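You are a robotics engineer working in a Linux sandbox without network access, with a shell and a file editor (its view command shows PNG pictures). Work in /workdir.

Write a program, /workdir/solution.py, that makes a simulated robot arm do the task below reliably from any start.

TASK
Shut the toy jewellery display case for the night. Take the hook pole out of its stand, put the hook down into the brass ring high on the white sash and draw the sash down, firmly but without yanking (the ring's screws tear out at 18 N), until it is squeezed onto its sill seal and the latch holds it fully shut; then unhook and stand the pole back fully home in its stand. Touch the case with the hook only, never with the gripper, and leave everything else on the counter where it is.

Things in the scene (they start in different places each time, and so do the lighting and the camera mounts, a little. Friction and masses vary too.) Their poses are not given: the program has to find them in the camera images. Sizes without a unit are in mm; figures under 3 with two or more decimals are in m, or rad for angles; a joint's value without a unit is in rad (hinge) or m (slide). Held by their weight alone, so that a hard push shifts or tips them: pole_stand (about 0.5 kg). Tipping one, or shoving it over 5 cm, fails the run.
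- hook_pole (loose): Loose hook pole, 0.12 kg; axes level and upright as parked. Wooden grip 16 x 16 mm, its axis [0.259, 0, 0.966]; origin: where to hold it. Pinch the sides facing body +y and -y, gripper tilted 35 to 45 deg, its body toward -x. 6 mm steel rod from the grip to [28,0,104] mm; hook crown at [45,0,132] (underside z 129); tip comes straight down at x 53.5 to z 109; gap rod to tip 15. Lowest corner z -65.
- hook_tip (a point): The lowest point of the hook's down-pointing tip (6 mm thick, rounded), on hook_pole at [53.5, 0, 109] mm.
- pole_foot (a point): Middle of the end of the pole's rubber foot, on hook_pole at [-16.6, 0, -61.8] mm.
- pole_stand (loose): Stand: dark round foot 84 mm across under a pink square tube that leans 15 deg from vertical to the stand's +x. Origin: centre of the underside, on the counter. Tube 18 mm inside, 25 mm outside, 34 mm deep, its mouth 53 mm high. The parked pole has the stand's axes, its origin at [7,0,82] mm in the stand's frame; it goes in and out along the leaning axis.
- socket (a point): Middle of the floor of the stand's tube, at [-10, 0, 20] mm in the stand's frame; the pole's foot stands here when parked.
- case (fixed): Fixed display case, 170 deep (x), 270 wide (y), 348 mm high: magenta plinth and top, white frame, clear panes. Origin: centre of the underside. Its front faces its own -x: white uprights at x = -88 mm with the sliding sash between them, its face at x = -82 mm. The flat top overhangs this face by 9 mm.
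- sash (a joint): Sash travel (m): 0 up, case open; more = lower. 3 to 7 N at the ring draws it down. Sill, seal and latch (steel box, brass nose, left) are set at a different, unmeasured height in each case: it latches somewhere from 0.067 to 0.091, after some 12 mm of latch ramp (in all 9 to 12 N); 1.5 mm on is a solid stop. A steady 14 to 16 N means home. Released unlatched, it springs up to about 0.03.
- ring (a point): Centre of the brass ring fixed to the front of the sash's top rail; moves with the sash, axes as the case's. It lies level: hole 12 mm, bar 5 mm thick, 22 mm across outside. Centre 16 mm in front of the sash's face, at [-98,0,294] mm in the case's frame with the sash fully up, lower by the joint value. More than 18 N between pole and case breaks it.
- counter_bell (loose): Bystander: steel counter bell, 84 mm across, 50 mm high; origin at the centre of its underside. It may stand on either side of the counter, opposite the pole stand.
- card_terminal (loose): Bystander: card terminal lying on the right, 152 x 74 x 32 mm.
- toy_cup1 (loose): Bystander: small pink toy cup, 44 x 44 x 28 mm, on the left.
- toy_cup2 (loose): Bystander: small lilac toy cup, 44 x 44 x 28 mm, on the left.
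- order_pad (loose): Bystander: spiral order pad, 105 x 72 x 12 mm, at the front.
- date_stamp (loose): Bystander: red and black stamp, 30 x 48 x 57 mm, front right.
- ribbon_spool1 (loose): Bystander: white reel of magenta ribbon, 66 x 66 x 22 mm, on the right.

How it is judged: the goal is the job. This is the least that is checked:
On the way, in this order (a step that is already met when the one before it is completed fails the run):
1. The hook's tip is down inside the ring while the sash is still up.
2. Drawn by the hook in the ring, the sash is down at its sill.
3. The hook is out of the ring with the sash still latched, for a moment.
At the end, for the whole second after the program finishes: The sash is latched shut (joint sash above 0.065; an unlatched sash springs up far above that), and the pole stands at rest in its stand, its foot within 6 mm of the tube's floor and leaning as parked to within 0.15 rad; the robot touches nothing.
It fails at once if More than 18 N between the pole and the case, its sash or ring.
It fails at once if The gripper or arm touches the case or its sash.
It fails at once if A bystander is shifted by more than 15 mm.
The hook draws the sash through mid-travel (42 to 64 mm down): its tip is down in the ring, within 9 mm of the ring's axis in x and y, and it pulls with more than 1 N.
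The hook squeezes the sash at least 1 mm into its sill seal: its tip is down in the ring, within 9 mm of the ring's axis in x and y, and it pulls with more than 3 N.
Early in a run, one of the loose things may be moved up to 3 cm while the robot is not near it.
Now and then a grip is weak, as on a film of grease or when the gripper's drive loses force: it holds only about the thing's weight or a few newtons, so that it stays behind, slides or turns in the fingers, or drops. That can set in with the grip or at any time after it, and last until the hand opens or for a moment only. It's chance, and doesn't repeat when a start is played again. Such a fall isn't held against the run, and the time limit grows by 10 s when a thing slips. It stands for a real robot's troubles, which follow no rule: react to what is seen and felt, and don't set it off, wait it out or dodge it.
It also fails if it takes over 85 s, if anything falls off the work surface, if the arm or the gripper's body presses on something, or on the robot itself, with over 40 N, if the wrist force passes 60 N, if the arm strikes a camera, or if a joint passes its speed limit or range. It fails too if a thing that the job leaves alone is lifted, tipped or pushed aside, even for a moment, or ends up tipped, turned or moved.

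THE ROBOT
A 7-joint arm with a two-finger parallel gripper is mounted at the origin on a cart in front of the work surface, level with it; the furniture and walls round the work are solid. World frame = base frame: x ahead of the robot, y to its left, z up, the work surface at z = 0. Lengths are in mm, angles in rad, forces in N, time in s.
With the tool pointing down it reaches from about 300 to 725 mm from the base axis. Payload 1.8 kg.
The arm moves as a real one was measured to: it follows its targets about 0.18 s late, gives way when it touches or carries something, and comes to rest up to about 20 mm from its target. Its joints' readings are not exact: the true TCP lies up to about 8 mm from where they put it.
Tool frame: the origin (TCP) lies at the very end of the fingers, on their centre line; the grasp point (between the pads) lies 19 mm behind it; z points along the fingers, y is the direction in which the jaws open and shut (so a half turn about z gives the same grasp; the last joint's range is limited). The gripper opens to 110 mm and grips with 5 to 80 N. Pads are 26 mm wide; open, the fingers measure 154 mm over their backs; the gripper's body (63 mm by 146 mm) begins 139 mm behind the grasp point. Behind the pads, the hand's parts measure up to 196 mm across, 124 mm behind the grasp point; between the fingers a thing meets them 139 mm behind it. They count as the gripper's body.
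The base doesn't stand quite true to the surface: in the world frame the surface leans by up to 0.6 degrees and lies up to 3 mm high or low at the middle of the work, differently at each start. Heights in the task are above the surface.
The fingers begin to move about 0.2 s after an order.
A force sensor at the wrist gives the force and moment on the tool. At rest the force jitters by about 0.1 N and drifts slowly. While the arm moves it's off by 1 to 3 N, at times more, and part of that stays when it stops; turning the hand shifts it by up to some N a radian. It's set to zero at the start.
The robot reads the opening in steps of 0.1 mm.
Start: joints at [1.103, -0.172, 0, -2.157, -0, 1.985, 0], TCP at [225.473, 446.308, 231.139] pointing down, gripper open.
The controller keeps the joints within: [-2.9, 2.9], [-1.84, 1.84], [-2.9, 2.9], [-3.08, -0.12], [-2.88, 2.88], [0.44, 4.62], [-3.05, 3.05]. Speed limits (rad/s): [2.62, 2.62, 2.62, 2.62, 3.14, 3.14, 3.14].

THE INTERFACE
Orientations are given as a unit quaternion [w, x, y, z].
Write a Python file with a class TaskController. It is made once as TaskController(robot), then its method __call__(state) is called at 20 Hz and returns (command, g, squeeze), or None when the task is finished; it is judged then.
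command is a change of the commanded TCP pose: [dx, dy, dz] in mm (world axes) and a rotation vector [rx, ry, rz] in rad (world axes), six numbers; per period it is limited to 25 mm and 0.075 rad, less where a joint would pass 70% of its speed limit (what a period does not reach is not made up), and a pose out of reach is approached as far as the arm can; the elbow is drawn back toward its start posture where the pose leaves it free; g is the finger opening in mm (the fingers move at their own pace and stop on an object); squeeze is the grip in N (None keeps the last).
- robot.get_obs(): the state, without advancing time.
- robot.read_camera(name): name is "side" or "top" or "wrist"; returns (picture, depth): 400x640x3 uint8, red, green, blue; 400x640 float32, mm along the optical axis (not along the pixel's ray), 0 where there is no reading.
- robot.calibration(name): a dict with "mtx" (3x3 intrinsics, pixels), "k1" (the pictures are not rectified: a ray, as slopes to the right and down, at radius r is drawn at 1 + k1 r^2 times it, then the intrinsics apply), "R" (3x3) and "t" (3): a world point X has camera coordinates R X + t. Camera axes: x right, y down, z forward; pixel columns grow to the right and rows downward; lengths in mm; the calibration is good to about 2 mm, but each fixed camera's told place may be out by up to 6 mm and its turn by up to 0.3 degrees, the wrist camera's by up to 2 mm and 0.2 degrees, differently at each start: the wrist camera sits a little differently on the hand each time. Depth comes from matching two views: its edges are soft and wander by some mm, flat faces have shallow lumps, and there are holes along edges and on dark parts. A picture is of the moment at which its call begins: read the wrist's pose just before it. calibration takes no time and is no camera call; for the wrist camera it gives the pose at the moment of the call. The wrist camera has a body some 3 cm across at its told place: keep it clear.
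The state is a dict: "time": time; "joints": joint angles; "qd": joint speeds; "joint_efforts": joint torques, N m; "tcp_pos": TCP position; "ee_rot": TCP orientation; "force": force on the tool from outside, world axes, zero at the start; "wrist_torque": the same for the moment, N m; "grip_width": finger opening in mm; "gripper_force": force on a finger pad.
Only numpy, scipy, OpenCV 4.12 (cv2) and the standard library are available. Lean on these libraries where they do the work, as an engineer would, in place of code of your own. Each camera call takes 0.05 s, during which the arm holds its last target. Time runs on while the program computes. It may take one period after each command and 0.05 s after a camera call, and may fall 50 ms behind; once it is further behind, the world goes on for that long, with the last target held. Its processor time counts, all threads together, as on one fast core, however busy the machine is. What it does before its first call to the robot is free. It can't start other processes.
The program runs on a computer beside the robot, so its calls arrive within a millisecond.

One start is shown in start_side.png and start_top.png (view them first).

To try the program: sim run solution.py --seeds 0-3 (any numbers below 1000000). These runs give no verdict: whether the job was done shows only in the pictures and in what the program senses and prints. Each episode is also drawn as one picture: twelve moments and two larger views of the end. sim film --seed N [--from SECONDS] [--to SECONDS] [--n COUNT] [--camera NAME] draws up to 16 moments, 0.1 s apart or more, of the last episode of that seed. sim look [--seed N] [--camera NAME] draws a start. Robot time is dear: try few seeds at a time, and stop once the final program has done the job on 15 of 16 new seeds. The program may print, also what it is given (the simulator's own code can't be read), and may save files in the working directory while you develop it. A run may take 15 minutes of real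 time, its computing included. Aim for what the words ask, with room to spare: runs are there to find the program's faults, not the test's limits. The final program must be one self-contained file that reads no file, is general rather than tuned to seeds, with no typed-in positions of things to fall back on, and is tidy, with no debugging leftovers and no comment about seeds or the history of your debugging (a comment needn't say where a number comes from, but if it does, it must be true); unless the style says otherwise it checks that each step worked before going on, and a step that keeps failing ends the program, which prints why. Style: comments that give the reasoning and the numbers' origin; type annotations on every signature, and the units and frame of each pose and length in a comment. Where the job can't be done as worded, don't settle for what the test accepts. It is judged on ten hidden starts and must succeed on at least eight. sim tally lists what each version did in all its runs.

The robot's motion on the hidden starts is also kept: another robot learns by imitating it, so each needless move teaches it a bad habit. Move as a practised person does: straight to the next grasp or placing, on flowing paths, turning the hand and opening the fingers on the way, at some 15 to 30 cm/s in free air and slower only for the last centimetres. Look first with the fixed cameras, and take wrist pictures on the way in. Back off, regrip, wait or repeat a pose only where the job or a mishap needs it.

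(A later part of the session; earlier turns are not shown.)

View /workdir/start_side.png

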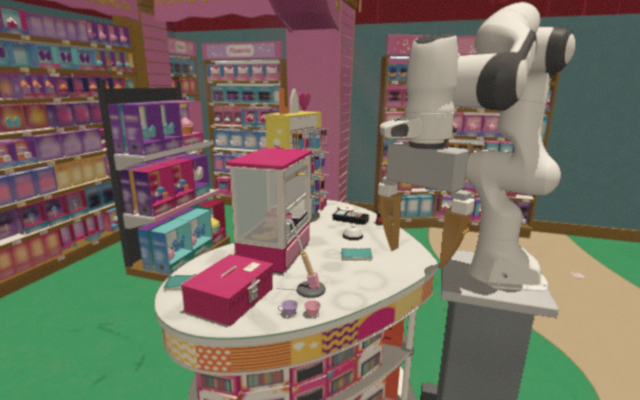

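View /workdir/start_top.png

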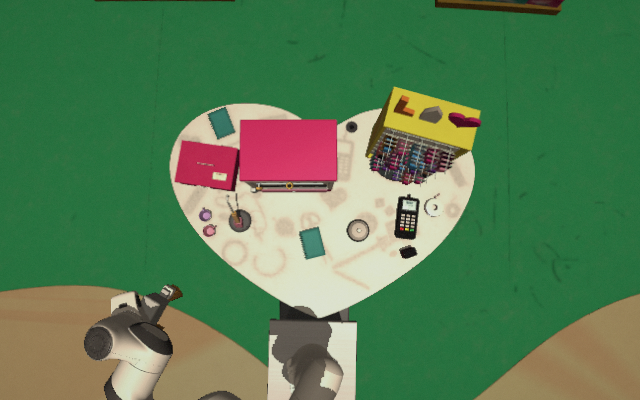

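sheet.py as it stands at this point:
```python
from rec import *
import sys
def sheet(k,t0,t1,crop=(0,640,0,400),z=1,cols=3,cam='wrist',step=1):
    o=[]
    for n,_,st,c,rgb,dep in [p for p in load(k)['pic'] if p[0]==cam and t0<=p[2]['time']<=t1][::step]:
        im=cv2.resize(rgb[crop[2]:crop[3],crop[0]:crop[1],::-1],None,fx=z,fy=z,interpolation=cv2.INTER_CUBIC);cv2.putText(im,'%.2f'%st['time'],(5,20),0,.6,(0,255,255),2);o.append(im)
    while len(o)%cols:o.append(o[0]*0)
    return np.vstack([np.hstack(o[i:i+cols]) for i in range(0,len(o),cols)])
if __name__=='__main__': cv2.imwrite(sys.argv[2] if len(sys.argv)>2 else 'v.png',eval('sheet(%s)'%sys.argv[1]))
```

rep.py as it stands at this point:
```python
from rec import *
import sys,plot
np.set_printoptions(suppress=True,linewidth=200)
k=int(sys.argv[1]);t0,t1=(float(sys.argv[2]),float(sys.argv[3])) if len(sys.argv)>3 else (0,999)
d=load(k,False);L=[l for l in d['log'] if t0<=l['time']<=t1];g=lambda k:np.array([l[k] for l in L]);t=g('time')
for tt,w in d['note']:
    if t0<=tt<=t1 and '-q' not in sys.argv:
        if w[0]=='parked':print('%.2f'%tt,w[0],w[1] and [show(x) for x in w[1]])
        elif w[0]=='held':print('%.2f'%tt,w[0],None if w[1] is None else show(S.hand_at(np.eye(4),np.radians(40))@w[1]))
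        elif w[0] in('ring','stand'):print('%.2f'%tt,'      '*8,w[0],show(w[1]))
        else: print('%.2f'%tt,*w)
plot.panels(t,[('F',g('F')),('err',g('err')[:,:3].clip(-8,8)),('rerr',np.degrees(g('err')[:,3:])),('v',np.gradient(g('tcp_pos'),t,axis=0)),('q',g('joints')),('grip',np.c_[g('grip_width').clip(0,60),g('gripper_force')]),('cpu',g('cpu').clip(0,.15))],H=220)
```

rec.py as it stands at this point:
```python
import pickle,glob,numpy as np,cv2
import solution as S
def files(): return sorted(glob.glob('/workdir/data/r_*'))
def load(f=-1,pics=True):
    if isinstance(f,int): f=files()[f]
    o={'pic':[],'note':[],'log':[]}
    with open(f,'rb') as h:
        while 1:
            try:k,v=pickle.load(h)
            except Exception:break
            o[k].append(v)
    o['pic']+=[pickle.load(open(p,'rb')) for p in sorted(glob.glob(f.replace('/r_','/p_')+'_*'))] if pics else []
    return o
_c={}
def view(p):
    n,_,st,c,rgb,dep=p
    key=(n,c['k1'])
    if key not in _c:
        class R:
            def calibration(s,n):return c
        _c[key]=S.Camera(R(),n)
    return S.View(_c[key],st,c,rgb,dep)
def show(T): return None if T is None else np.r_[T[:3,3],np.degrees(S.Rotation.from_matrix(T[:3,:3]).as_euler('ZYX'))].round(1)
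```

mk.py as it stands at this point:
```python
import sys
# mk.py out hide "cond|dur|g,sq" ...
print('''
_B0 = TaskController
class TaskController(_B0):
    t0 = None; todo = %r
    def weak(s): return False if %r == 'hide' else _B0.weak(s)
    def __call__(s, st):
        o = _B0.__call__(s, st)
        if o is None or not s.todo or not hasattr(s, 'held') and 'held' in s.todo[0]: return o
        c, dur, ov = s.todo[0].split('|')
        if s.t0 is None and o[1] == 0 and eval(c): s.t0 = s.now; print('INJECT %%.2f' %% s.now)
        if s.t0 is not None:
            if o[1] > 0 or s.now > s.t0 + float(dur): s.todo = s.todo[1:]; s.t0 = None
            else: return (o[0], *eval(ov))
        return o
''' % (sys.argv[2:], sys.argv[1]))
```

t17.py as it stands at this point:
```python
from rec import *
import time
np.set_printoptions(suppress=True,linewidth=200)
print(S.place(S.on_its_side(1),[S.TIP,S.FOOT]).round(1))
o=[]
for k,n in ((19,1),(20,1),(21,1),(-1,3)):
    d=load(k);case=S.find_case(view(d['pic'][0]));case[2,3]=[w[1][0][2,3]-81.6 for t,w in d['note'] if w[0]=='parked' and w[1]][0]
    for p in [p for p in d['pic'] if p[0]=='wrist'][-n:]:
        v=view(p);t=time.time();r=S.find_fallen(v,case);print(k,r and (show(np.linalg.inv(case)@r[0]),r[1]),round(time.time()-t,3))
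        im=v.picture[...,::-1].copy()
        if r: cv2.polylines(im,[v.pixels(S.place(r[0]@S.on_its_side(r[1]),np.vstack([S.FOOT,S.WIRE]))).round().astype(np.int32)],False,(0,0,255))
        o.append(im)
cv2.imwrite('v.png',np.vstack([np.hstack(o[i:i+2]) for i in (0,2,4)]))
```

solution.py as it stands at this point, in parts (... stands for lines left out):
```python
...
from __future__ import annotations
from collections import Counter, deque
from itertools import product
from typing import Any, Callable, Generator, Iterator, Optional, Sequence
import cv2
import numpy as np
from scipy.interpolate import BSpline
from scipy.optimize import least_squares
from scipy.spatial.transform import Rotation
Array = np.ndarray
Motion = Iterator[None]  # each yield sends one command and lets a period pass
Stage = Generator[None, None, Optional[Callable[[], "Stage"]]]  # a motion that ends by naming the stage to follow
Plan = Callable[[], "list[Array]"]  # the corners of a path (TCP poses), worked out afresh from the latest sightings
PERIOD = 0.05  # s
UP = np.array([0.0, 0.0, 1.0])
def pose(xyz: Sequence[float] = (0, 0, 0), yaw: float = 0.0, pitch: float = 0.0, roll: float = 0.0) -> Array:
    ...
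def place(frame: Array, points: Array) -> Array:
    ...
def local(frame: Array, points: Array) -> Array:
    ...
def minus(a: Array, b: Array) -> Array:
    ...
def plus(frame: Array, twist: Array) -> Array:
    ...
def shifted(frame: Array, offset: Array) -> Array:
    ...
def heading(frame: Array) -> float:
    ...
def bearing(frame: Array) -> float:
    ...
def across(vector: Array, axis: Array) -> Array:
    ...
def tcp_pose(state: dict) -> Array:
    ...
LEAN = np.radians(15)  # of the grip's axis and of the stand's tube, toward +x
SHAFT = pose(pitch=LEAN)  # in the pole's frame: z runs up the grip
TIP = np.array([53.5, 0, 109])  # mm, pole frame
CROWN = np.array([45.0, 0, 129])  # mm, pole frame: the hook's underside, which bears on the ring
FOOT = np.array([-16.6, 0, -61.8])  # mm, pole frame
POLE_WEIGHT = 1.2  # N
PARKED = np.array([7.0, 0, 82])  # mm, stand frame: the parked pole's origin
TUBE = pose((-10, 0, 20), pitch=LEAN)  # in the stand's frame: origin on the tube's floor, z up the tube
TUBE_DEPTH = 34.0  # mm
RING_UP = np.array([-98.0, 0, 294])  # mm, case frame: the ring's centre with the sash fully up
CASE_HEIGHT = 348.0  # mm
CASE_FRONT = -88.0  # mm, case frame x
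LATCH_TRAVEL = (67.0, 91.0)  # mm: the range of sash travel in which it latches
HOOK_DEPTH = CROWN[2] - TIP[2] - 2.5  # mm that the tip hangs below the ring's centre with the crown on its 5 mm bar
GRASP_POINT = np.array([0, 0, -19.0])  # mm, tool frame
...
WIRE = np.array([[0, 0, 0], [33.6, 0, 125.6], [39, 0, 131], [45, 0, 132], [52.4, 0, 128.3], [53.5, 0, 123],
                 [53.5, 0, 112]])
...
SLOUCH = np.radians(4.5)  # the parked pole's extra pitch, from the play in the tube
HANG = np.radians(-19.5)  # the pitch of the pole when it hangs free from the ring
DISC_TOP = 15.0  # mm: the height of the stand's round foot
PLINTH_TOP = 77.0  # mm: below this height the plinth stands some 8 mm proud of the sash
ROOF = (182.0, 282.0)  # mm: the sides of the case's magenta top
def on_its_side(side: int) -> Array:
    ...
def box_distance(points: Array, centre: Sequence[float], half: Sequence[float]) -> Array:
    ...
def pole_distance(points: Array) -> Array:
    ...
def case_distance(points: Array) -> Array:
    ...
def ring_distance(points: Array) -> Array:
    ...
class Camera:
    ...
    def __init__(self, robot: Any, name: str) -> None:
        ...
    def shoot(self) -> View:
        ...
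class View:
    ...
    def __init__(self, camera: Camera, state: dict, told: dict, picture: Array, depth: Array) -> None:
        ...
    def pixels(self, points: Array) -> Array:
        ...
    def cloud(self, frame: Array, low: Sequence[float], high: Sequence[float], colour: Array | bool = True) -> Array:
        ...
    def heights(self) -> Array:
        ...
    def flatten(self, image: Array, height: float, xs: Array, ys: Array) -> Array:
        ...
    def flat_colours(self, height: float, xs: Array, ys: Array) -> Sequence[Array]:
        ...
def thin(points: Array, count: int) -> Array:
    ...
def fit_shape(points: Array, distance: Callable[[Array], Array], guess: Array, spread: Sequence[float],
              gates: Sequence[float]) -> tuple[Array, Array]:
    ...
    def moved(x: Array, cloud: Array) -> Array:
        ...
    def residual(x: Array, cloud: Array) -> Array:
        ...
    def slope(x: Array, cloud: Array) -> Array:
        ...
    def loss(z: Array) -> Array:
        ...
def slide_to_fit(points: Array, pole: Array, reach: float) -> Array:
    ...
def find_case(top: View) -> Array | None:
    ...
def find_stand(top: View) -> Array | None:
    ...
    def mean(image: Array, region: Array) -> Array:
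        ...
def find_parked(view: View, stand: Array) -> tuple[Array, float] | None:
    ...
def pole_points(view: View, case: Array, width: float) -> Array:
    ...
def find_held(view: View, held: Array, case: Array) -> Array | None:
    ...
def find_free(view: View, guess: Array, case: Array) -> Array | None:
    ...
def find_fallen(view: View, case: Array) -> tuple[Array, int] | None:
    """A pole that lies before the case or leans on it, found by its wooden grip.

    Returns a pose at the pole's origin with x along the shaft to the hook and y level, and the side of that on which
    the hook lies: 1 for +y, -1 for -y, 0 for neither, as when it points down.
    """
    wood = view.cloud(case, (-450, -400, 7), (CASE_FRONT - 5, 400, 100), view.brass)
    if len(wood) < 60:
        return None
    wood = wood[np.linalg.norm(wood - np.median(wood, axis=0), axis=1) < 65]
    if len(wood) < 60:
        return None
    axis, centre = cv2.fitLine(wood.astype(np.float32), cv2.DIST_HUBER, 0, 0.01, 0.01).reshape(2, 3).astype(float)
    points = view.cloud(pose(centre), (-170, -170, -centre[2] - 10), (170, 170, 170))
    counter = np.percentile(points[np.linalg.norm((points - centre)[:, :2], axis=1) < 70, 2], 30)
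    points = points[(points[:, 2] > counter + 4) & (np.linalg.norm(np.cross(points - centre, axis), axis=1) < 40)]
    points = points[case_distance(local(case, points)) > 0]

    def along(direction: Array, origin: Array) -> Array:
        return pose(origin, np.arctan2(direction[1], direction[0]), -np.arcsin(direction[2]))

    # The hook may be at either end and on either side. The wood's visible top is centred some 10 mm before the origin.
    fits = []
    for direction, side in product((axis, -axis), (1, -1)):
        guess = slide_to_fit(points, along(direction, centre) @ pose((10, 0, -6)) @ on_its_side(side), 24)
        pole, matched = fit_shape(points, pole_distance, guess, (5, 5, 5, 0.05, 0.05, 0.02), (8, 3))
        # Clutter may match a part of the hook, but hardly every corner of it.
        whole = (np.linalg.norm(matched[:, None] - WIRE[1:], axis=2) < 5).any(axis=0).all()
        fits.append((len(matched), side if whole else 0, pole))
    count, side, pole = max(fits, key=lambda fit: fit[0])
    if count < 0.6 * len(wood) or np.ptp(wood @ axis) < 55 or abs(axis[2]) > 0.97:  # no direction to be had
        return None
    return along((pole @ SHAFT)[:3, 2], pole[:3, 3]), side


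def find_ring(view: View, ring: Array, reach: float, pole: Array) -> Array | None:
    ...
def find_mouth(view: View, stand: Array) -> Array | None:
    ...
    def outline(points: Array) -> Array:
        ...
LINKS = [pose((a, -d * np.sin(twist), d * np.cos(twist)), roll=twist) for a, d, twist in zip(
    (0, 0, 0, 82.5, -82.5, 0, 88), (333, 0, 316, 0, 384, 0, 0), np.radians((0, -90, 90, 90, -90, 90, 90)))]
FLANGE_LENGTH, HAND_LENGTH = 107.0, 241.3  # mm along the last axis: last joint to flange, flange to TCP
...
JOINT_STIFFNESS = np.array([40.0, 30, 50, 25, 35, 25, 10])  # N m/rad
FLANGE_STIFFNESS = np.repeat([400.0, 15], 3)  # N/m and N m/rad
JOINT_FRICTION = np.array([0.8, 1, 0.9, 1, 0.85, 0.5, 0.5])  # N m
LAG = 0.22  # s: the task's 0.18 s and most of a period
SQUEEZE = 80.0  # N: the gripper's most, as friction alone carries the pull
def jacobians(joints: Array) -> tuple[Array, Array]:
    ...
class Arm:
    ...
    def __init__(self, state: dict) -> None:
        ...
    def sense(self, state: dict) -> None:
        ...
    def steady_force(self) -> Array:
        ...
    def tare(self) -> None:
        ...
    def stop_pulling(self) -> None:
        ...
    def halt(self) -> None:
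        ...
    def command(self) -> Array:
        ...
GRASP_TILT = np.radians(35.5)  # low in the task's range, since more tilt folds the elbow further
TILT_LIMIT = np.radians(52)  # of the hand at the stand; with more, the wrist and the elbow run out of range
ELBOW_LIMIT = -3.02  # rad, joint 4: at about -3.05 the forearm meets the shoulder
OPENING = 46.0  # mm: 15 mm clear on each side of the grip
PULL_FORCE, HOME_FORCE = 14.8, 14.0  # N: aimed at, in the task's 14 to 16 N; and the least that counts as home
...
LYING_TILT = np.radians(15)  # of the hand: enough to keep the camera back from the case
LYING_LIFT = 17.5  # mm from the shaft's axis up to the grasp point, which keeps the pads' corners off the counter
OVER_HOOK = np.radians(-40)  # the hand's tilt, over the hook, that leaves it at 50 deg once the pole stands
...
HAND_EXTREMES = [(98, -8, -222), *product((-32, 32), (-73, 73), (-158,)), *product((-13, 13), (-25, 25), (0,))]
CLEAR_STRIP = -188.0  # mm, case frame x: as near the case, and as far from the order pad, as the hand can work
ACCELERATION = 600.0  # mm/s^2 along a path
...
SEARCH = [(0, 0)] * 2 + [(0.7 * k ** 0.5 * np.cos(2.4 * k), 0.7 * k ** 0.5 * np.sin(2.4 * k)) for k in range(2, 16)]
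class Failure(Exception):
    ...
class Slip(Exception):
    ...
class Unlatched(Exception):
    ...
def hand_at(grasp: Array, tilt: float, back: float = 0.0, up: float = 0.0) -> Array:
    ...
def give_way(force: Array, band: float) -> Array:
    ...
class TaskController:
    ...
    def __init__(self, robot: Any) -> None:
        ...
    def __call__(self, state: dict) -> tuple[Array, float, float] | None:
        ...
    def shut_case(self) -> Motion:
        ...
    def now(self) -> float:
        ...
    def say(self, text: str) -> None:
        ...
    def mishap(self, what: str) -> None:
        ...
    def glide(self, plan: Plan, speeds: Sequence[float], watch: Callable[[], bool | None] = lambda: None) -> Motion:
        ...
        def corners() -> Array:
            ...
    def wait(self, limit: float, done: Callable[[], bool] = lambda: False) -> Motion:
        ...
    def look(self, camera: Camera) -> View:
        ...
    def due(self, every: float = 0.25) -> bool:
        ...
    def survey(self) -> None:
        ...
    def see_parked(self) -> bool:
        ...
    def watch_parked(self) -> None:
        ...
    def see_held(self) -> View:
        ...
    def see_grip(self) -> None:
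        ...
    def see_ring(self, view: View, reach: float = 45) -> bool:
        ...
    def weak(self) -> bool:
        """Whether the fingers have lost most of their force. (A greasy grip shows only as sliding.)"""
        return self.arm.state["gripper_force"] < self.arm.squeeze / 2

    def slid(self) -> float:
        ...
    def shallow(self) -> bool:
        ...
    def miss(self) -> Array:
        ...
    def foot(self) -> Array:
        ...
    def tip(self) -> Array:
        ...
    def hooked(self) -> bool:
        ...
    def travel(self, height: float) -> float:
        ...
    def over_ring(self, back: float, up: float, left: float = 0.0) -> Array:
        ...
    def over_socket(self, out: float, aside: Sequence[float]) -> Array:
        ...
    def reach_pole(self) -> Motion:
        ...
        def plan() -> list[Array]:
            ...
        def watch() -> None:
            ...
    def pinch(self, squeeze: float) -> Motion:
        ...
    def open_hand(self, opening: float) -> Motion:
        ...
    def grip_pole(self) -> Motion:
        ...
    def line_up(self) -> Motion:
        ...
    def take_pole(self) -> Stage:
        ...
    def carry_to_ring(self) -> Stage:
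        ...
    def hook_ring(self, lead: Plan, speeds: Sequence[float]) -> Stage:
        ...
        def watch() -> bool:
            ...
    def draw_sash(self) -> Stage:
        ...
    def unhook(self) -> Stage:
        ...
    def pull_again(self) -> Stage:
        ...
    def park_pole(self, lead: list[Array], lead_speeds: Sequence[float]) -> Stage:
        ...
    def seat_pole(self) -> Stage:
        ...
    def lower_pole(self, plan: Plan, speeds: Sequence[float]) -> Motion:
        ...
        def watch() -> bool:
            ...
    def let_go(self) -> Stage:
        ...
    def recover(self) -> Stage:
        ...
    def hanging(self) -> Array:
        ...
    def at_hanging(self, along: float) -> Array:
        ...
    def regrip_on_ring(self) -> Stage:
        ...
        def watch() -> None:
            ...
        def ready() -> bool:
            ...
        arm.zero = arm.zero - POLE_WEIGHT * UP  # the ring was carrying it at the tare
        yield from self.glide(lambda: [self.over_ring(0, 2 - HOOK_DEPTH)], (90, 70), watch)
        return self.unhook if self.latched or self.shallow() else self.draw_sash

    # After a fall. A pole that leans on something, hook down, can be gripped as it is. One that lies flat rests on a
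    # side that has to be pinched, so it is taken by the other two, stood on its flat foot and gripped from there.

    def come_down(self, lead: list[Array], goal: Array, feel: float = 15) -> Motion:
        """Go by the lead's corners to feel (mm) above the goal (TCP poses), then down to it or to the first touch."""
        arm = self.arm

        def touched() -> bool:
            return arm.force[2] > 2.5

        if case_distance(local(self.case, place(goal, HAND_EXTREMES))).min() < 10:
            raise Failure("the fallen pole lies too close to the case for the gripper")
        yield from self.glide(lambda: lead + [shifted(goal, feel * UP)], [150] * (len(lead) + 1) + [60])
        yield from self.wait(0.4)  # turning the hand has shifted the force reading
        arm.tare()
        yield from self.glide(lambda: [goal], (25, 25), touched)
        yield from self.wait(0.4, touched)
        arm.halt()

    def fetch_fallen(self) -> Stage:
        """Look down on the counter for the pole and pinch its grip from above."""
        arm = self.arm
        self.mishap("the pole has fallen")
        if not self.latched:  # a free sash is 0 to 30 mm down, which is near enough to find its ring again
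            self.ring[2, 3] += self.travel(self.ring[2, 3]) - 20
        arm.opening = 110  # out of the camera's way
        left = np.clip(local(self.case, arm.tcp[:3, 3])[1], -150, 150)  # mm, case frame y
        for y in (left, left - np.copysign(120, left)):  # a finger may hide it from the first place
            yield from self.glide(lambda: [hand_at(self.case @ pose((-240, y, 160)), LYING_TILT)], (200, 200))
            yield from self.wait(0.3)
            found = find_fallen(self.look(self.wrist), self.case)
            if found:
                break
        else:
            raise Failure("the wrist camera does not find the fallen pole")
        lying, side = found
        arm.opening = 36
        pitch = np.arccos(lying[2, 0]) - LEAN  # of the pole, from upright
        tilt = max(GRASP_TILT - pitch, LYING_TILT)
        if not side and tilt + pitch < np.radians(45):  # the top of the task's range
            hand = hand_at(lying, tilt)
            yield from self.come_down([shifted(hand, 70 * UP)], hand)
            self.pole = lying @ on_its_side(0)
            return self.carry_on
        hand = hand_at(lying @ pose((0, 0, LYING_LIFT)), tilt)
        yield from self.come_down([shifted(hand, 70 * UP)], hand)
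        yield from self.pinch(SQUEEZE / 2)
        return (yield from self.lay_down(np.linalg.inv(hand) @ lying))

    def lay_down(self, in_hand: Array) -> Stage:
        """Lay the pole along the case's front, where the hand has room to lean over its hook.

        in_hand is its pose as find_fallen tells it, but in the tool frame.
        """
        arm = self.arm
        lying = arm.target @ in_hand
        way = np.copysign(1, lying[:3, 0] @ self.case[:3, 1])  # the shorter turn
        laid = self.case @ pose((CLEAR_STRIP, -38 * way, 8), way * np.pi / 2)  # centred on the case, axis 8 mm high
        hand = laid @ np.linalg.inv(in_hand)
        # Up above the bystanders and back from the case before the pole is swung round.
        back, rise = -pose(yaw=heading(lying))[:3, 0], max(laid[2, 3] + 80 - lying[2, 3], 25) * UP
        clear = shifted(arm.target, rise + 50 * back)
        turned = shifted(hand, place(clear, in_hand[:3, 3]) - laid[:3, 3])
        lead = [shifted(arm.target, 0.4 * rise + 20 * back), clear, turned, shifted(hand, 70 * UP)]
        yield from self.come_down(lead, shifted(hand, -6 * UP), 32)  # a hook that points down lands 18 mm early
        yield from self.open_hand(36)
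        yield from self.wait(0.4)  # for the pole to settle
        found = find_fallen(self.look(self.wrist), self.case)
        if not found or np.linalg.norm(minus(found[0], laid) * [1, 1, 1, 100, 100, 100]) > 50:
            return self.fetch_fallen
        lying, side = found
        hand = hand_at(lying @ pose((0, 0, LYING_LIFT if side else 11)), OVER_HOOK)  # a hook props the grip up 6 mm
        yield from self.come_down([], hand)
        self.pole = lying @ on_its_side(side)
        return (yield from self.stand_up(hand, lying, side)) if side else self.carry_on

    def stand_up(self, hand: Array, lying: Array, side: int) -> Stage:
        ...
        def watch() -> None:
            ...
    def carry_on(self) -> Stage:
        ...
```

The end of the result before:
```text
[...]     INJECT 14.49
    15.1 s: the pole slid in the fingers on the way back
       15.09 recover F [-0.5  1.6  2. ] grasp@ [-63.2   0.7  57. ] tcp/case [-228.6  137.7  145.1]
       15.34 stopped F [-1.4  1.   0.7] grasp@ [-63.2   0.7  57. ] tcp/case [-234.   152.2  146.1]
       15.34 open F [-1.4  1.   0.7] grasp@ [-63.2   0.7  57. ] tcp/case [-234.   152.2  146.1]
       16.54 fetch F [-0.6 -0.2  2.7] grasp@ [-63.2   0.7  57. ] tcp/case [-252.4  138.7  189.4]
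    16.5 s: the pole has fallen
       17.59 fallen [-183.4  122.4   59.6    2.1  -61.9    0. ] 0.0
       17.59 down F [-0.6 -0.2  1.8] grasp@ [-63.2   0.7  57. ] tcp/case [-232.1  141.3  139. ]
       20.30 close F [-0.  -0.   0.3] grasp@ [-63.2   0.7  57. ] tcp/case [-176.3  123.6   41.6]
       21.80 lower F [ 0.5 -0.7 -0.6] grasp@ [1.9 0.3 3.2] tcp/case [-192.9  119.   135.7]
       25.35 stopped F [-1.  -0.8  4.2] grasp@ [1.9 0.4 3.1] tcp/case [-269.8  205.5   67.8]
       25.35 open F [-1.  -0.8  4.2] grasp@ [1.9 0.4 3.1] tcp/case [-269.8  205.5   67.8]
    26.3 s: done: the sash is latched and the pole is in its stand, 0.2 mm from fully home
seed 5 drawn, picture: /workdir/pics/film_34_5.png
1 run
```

```bash
cd /workdir && OMP_NUM_THREADS=1 python sheet.py "-2,6.5,19,cols=3" v2.png;  OMP_NUM_THREADS=1 python rep.py -1 3 5.5 -q; OMP_NUM_THREADS=1 python - <<'EOF'
from rec import *
d=load(-1,False);print([(round(l['time'],2),round(l['gripper_force'],1),round(l['grip_width'],1)) for l in d['log'] if 3.4<l['time']<4.4])
EOF
```

View /workdir/v2.png

```text
[(3.44, 0.0, 20.1), (3.54, 80.0, 13.3), (3.59, 80.0, 13.3), (3.64, 63.7, 12.0), (3.74, 38.2, 13.2), (3.79, 38.0, 13.2), (3.84, 38.0, 13.2), (3.89, 37.9, 13.2), (3.94, 37.9, 13.2), (4.04, 37.9, 13.2), (4.09, 37.9, 13.2), (4.14, 37.9, 13.2), (4.19, 37.9, 13.2), (4.24, 37.9, 13.2), (4.29, 0.0, 22.3), (4.34, 0.0, 36.8), (4.39, 0.0, 42.7)]
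```

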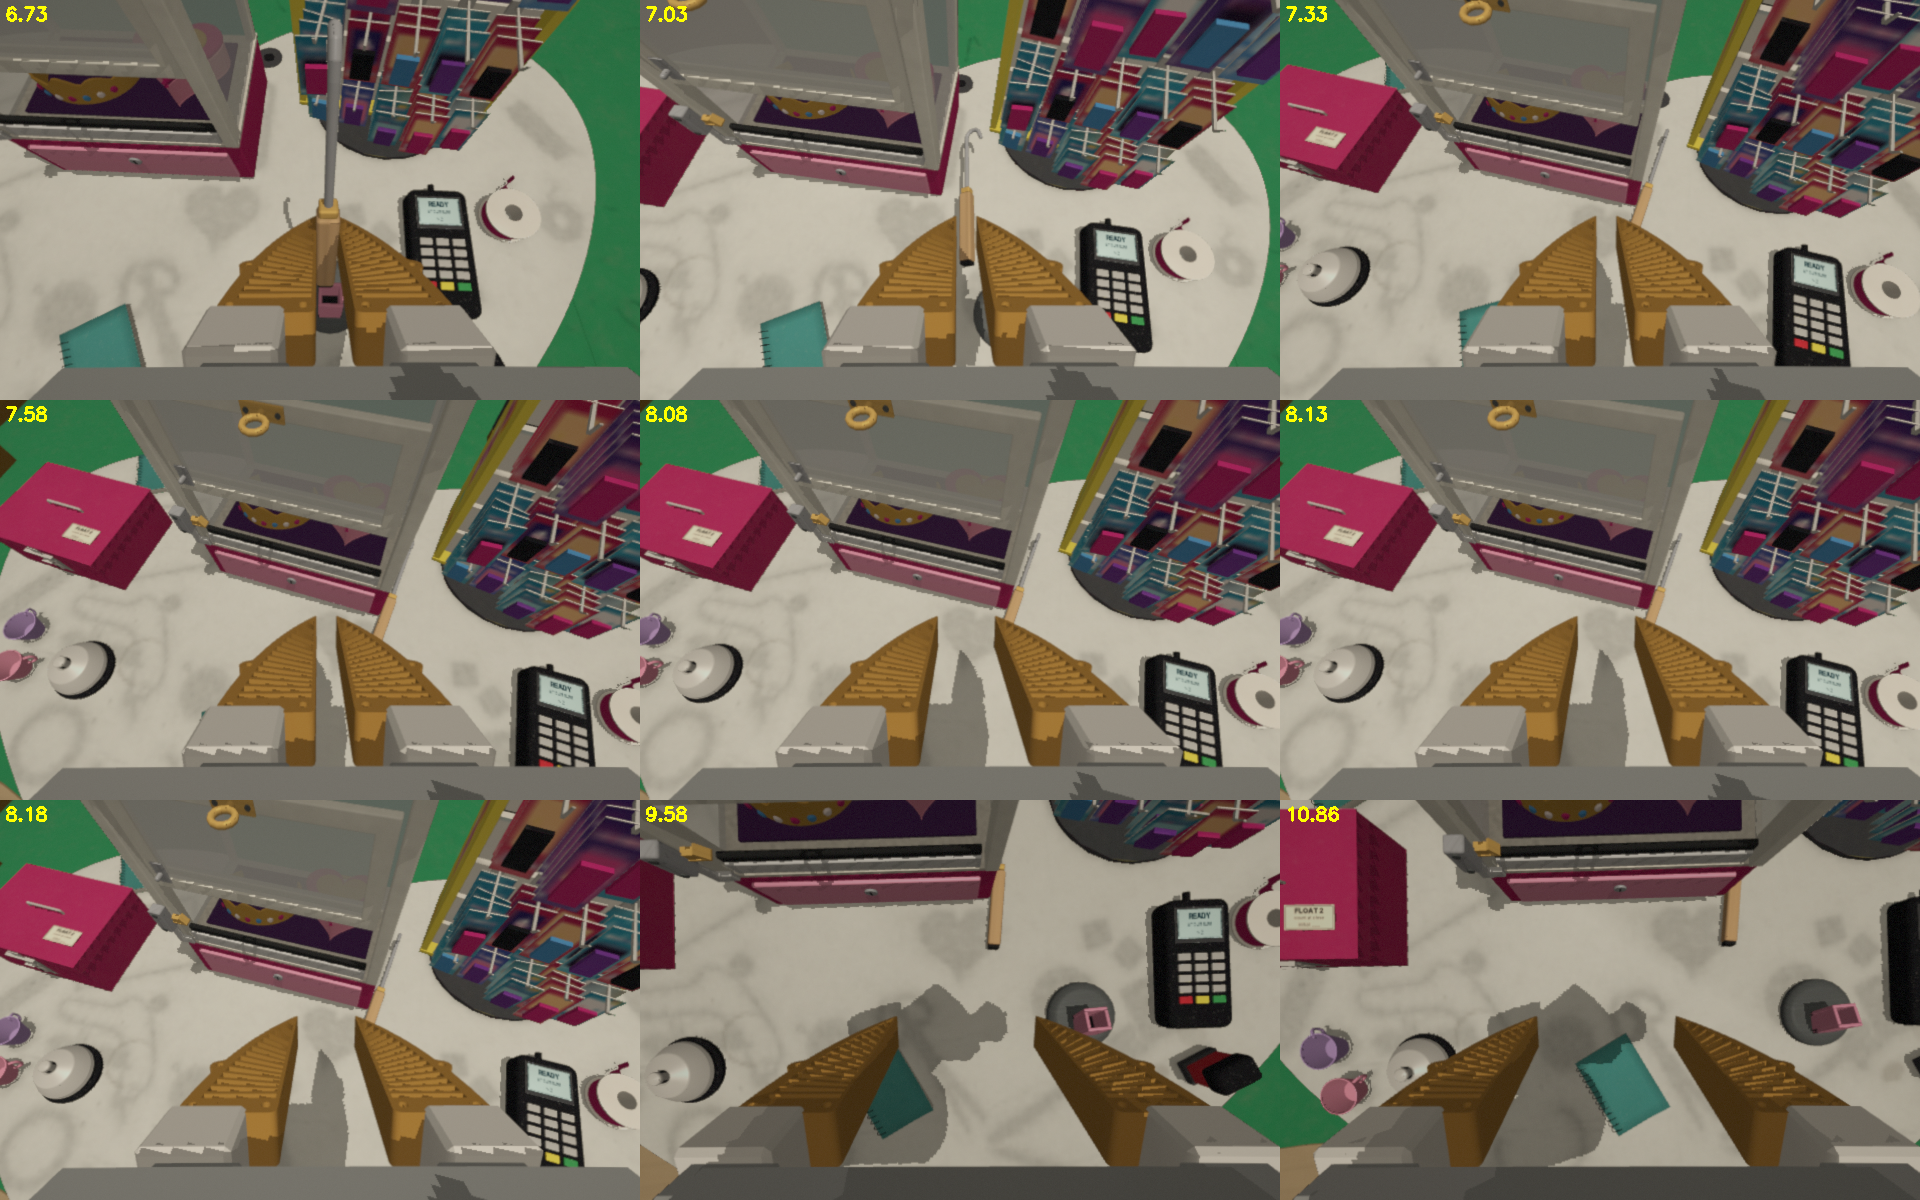

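```bash
cd /workdir && OMP_NUM_THREADS=1 python - <<'EOF'
from rec import *
for k in range(len(files())):
    d=load(k,False);L=d['log'];f=np.array([l['gripper_force'] for l in L]);g=np.array([l['g'] for l in L]);t=np.array([l['time'] for l in L]);w=np.array([l['grip_width'] for l in L])
    m=(g==0)&(w<17.5);m&=np.roll(m,1)
    if m.any():
        low=m&(f<78);print(k,m.sum(),np.percentile(f[m],[0,5,50,100]).round(1),t[low][[0,-1]].round(1) if low.any() else '')
EOF
```

```text
0 212 [79.8 79.8 79.9 80. ] 
1 15 [ 3.7  3.7  3.7 80.2] [5.4 6. ]
2 202 [79.6 79.6 79.8 79.9] 
3 215 [79.9 79.9 79.9 80. ] 
4 204 [79.9 79.9 79.9 80. ] 
5 210 [79.9 79.9 80.  80. ] 
6 224 [80. 80. 80. 80.] 
7 223 [80. 80. 80. 80.] 
8 216 [79.9 79.9 80.  80. ] 
9 204 [79.8 79.8 79.9 79.9] 
10 207 [79.8 79.8 79.8 79.9] 
11 41 [80. 80. 80. 80.] 
12 206 [79.8 79.8 79.9 79.9] 
14 223 [79.6 79.6 79.7 79.8] 
15 213 [79.8 79.8 79.8 79.9] 
16 87 [ 5. 80. 80. 80.] [8.9 9. ]
17 309 [ 2.4  2.4 80.  80. ] [ 8.8 11.4]
18 433 [ 0.3  0.9 80.  80.2] [10.9 24.7]
19 68 [ 0.   0.   0.3 79.8] [6.3 9.3]
20 192 [ 0.   0.  79.9 79.9] [14.4 16.9]
21 140 [80. 80. 80. 80.] 
22 275 [79.7 79.7 79.9 80.1] 
23 303 [ 0.3  0.9 79.2 80. ] [ 5.6 17.7]
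24 28 [0.  0.  0.7 1.8] [5.4 7.3]
25 340 [ 0.4 79.8 79.9 80. ] [5.1 5.5]
26 210 [ 0.8 79.8 79.8 79.9] [5.5 6. ]
27 173 [ 0.  0. 80. 80.] [12.6 14. ]
28 35 [ 0.   0.   5.  79.8] [6.5 7.5]
29 253 [ 0.  24.8 80.  80. ] [ 3.6 15.2]
```

```bash
cd /workdir && python - <<'EOF'
s=open('solution.py').read()
def rep(a,b):
    global s
    assert s.count(a)==1,a
    s=s.replace(a,b)
rep('''        """Whether the fingers have lost most of their force. (A greasy grip shows only as sliding.)"""
        return self.arm.state["gripper_force"] < self.arm.squeeze / 2''','''        """Whether the fingers have lost force; a sound grip reads within 1% of what was ordered."""
        return self.arm.state["gripper_force"] < 0.9 * self.arm.squeeze''')
rep("""    wood = view.cloud(case, (-450, -400, 7), (CASE_FRONT - 5, 400, 100), view.brass)
""","""    wood = view.cloud(case, (-450, -400, 7), (-55, 400, 100), view.brass)  # mm: up to a little past the case's front
    wood = wood[case_distance(local(case, wood)) > 0]
""")
rep("""        fits.append((len(matched), side if whole else 0, pole))
    count, side, pole = max(fits, key=lambda fit: fit[0])
    if count < 0.6 * len(wood) or np.ptp(wood @ axis) < 55 or abs(axis[2]) > 0.97:  # no direction to be had
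        return None
""","""        fits.append((matched, side if whole else 0, pole))
    matched, side, pole = max(fits, key=lambda fit: len(fit[0]))
    on_rod = (matched[:, 2] > 60).sum()  # only the rod tells the ends apart
    if len(matched) < 0.6 * len(wood) or on_rod < 20 or abs(axis[2]) > 0.97:
        return None
""")
rep("""        left = np.clip(local(self.case, arm.tcp[:3, 3])[1], -150, 150)  # mm, case frame y
        for y in (left, left - np.copysign(120, left)):  # a finger may hide it from the first place
""","""        # It fell between the stand and the ring. A finger or the case may hide it from the first place.
        here, by_stand = local(self.case, [arm.tcp[:3, 3], self.stand[:3, 3]])[:, 1]  # mm, case frame y
        for y in (here, by_stand if abs(here) < 150 else 0):
""")
rep("""        if case_distance(local(self.case, place(goal, HAND_EXTREMES))).min() < 10:
""","""        if not self.has_room(goal):
""")
rep('''    def come_down(self''','''    def has_room(self, hand: Array) -> bool:
        """Whether the hand and its camera are clear of the case at a TCP pose."""
        return case_distance(local(self.case, place(hand, HAND_EXTREMES))).min() > 8

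    def come_down(self''')
rep("""        hand = hand_at(lying @ pose((0, 0, LYING_LIFT)), tilt)
        yield from self.come_down([shifted(hand, 70 * UP)], hand)
        yield from self.pinch(SQUEEZE / 2)
        return (yield from self.lay_down(np.linalg.inv(hand) @ lying))
""","""        hand = hand_at(lying @ pose((0, 0, LYING_LIFT)), tilt)
        cramped = not self.has_room(hand)
        if cramped:  # then it is first drawn out by its foot end
            hand = hand_at(lying @ pose((-55, 0, LYING_LIFT)), 2 * LYING_TILT)
        yield from self.come_down([shifted(hand, 70 * UP)], hand)
        yield from self.pinch(SQUEEZE / 2)
        if not cramped:
            return (yield from self.lay_down(np.linalg.inv(hand) @ lying))
        drawn = shifted(arm.target, pose(yaw=heading(lying))[:3, :3] @ (-85, 0, 2))
        yield from self.glide(lambda: [drawn], (100, 100))
        yield from self.open_hand(36)
        risen = shifted(drawn, 70 * UP)
        yield from self.glide(lambda: [risen], (150, 150))
        return self.fetch_fallen
""")
rep("""        back, rise = -pose(yaw=heading(lying))[:3, 0], max(laid[2, 3] + 80 - lying[2, 3], 25) * UP
        clear = shifted(arm.target, rise + 50 * back)
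""","""        back, rise = -pose(yaw=heading(lying))[:3, 0], max(laid[2, 3] + 85 - lying[2, 3], 25) * UP
        past_front = max(local(self.case, place(lying, (140, 0, 0)))[0] - CASE_FRONT, 0)  # mm, of the hook's end
        clear = shifted(arm.target, rise + (50 + past_front) * back)
""")
open('solution.py','w').write(s)
EOF
awk 'length>120{print FILENAME": "FNR": "length}' solution.py; sed -i 's/((19,1),(20,1),(21,1),(-1,3))/((19,1),(20,1),(21,1),(24,1),(27,1),(28,3))/' t17.py; OMP_NUM_THREADS=1 python t17.py
python mk.py hide "s.foot()[1]<-90 and s.foot()[2]>42 and 'held'|99|15.99,5" > injD.py
cat solution.py injC.py devtail.py > devA.py; cat solution.py injD.py devtail.py > devB.py
(sim run devA.py --seeds 10 > A.txt 2>&1 &  sleep 2; sim run devB.py --seeds 8 > B.txt 2>&1; wait); cat A.txt B.txt | sed 's/tip \[.*\] F/F/'
```

```text
[[119.1  23.5  -0. ]
 [-64.   -0.    0. ]]
19 (array([-207.5,  -69.7,    5.5,   46.1,   -0.3,   -0. ]), 1) 0.145
20 (array([-190.3, -159.2,    3.8,    5.8,    0.2,   -0. ]), -1) 0.119
21 (array([-149.8,  -23.3,   39.3,  -32.5,  -37.8,    0. ]), 0) 0.172
24 None 0.162
27 (array([-184.9,  119.6,   49.8,   -2.7,  -50.1,   -0. ]), 0) 0.134
28 (array([ -81.8, -144.9,    7.3,   -3.3,   -0.1,    0. ]), 0) 0.126
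28 None 0.134
28 None 0.117
seed 10: ran (10.72 s, 0.22 s of it while the program computed)
  peaks (forces smoothed over 0.04 s; joint_speed as a share of its limit): {'wrist_N': 3.49, 'joint_speed': 0.46}
  printed:
    /workdir/data/r_1799221861608_3609.pkl
       5.47 grasped F [0.5 0.8 0.4] grasp@ [ 0.5 -1.7  1.6] tcp/case [-204.1 -244.3   66.9]
    INJECT 6.58
    7.2 s: the pole slid in the fingers
       7.17 recover F [0.6 0.1 0.3] grasp@ [-78.2  -0.8 115.4] tcp/case [-179.5 -170.1  183.9]
       7.42 stopped F [-0.   1.3  0.7] grasp@ [-78.2  -0.8 115.4] tcp/case [-186.4 -154.4  189.7]
       7.42 open F [-0.   1.3  0.7] grasp@ [-78.2  -0.8 115.4] tcp/case [-186.4 -154.4  189.7]
       8.03 fetch F [-0.2 -0.1  0.3] grasp@ [-78.2  -0.8 115.4] tcp/case [-178.9 -171.8  181.7]
    8.0 s: the pole has fallen
       9.32 fallen [ -54.9 -156.9    8.6   -6.7   -0.3    0. ] 0.0
       9.32 down F [-0.2 -0.1 -0. ] grasp@ [-78.2  -0.8 115.4] tcp/case [-233.2 -173.5  139.7]
    9.3 s: giving up: the fallen pole lies too close to the case for the gripper
seed 10 drawn, picture: /workdir/pics/film_35_10.png
1 run
seed 8: ran (9.78 s, 0.33 s of it while the program computed)
  peaks (forces smoothed over 0.04 s; joint_speed as a share of its limit): {'wrist_N': 2.33, 'joint_speed': 0.46}
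  printed:
    /workdir/data/r_1799221864293_3616.pkl
       3.71 grasped F [ 0.4  0.2 -0.5] grasp@ [ 1.9 -1.3 -2.4] tcp/case [-205.9  200.7   64.5]
    INJECT 5.46
    6.0 s: the pole slid in the fingers
       6.01 recover F [ 0.4 -0.5  0.7] grasp@ [-27.3  -0.2  73.6] tcp/case [-171.4   13.7  195.5]
       6.26 stopped F [ 0.4  0.5 -0.8] grasp@ [-27.3  -0.2  73.6] tcp/case [-156.3   16.3  181.3]
       6.26 open F [ 0.4  0.5 -0.8] grasp@ [-27.3  -0.2  73.6] tcp/case [-156.3   16.3  181.3]
       6.86 fetch F [-0.2 -0.2  0.1] grasp@ [-27.3  -0.2  73.6] tcp/case [-174.6   12.9  195. ]
    6.9 s: the pole has fallen
       8.41 fallen [-173.6 -102.3   10.  -136.    -0.     0. ] 0.0
       8.41 down F [0.5 0.2 0.2] grasp@ [-27.3  -0.2  73.6] tcp/case [-234.5   14.1  140.1]
    8.4 s: giving up: the fallen pole lies too close to the case for the gripper
seed 8 drawn, picture: /workdir/pics/film_36_8.png
1 run
```

```bash
cd /workdir && OMP_NUM_THREADS=1 python - <<'EOF'
from sheet import *
cv2.imwrite('v2.png',np.hstack([sheet(-2,9,19,cols=1),sheet(-1,8,19,cols=1)]))
EOF
```

View /workdir/v2.png

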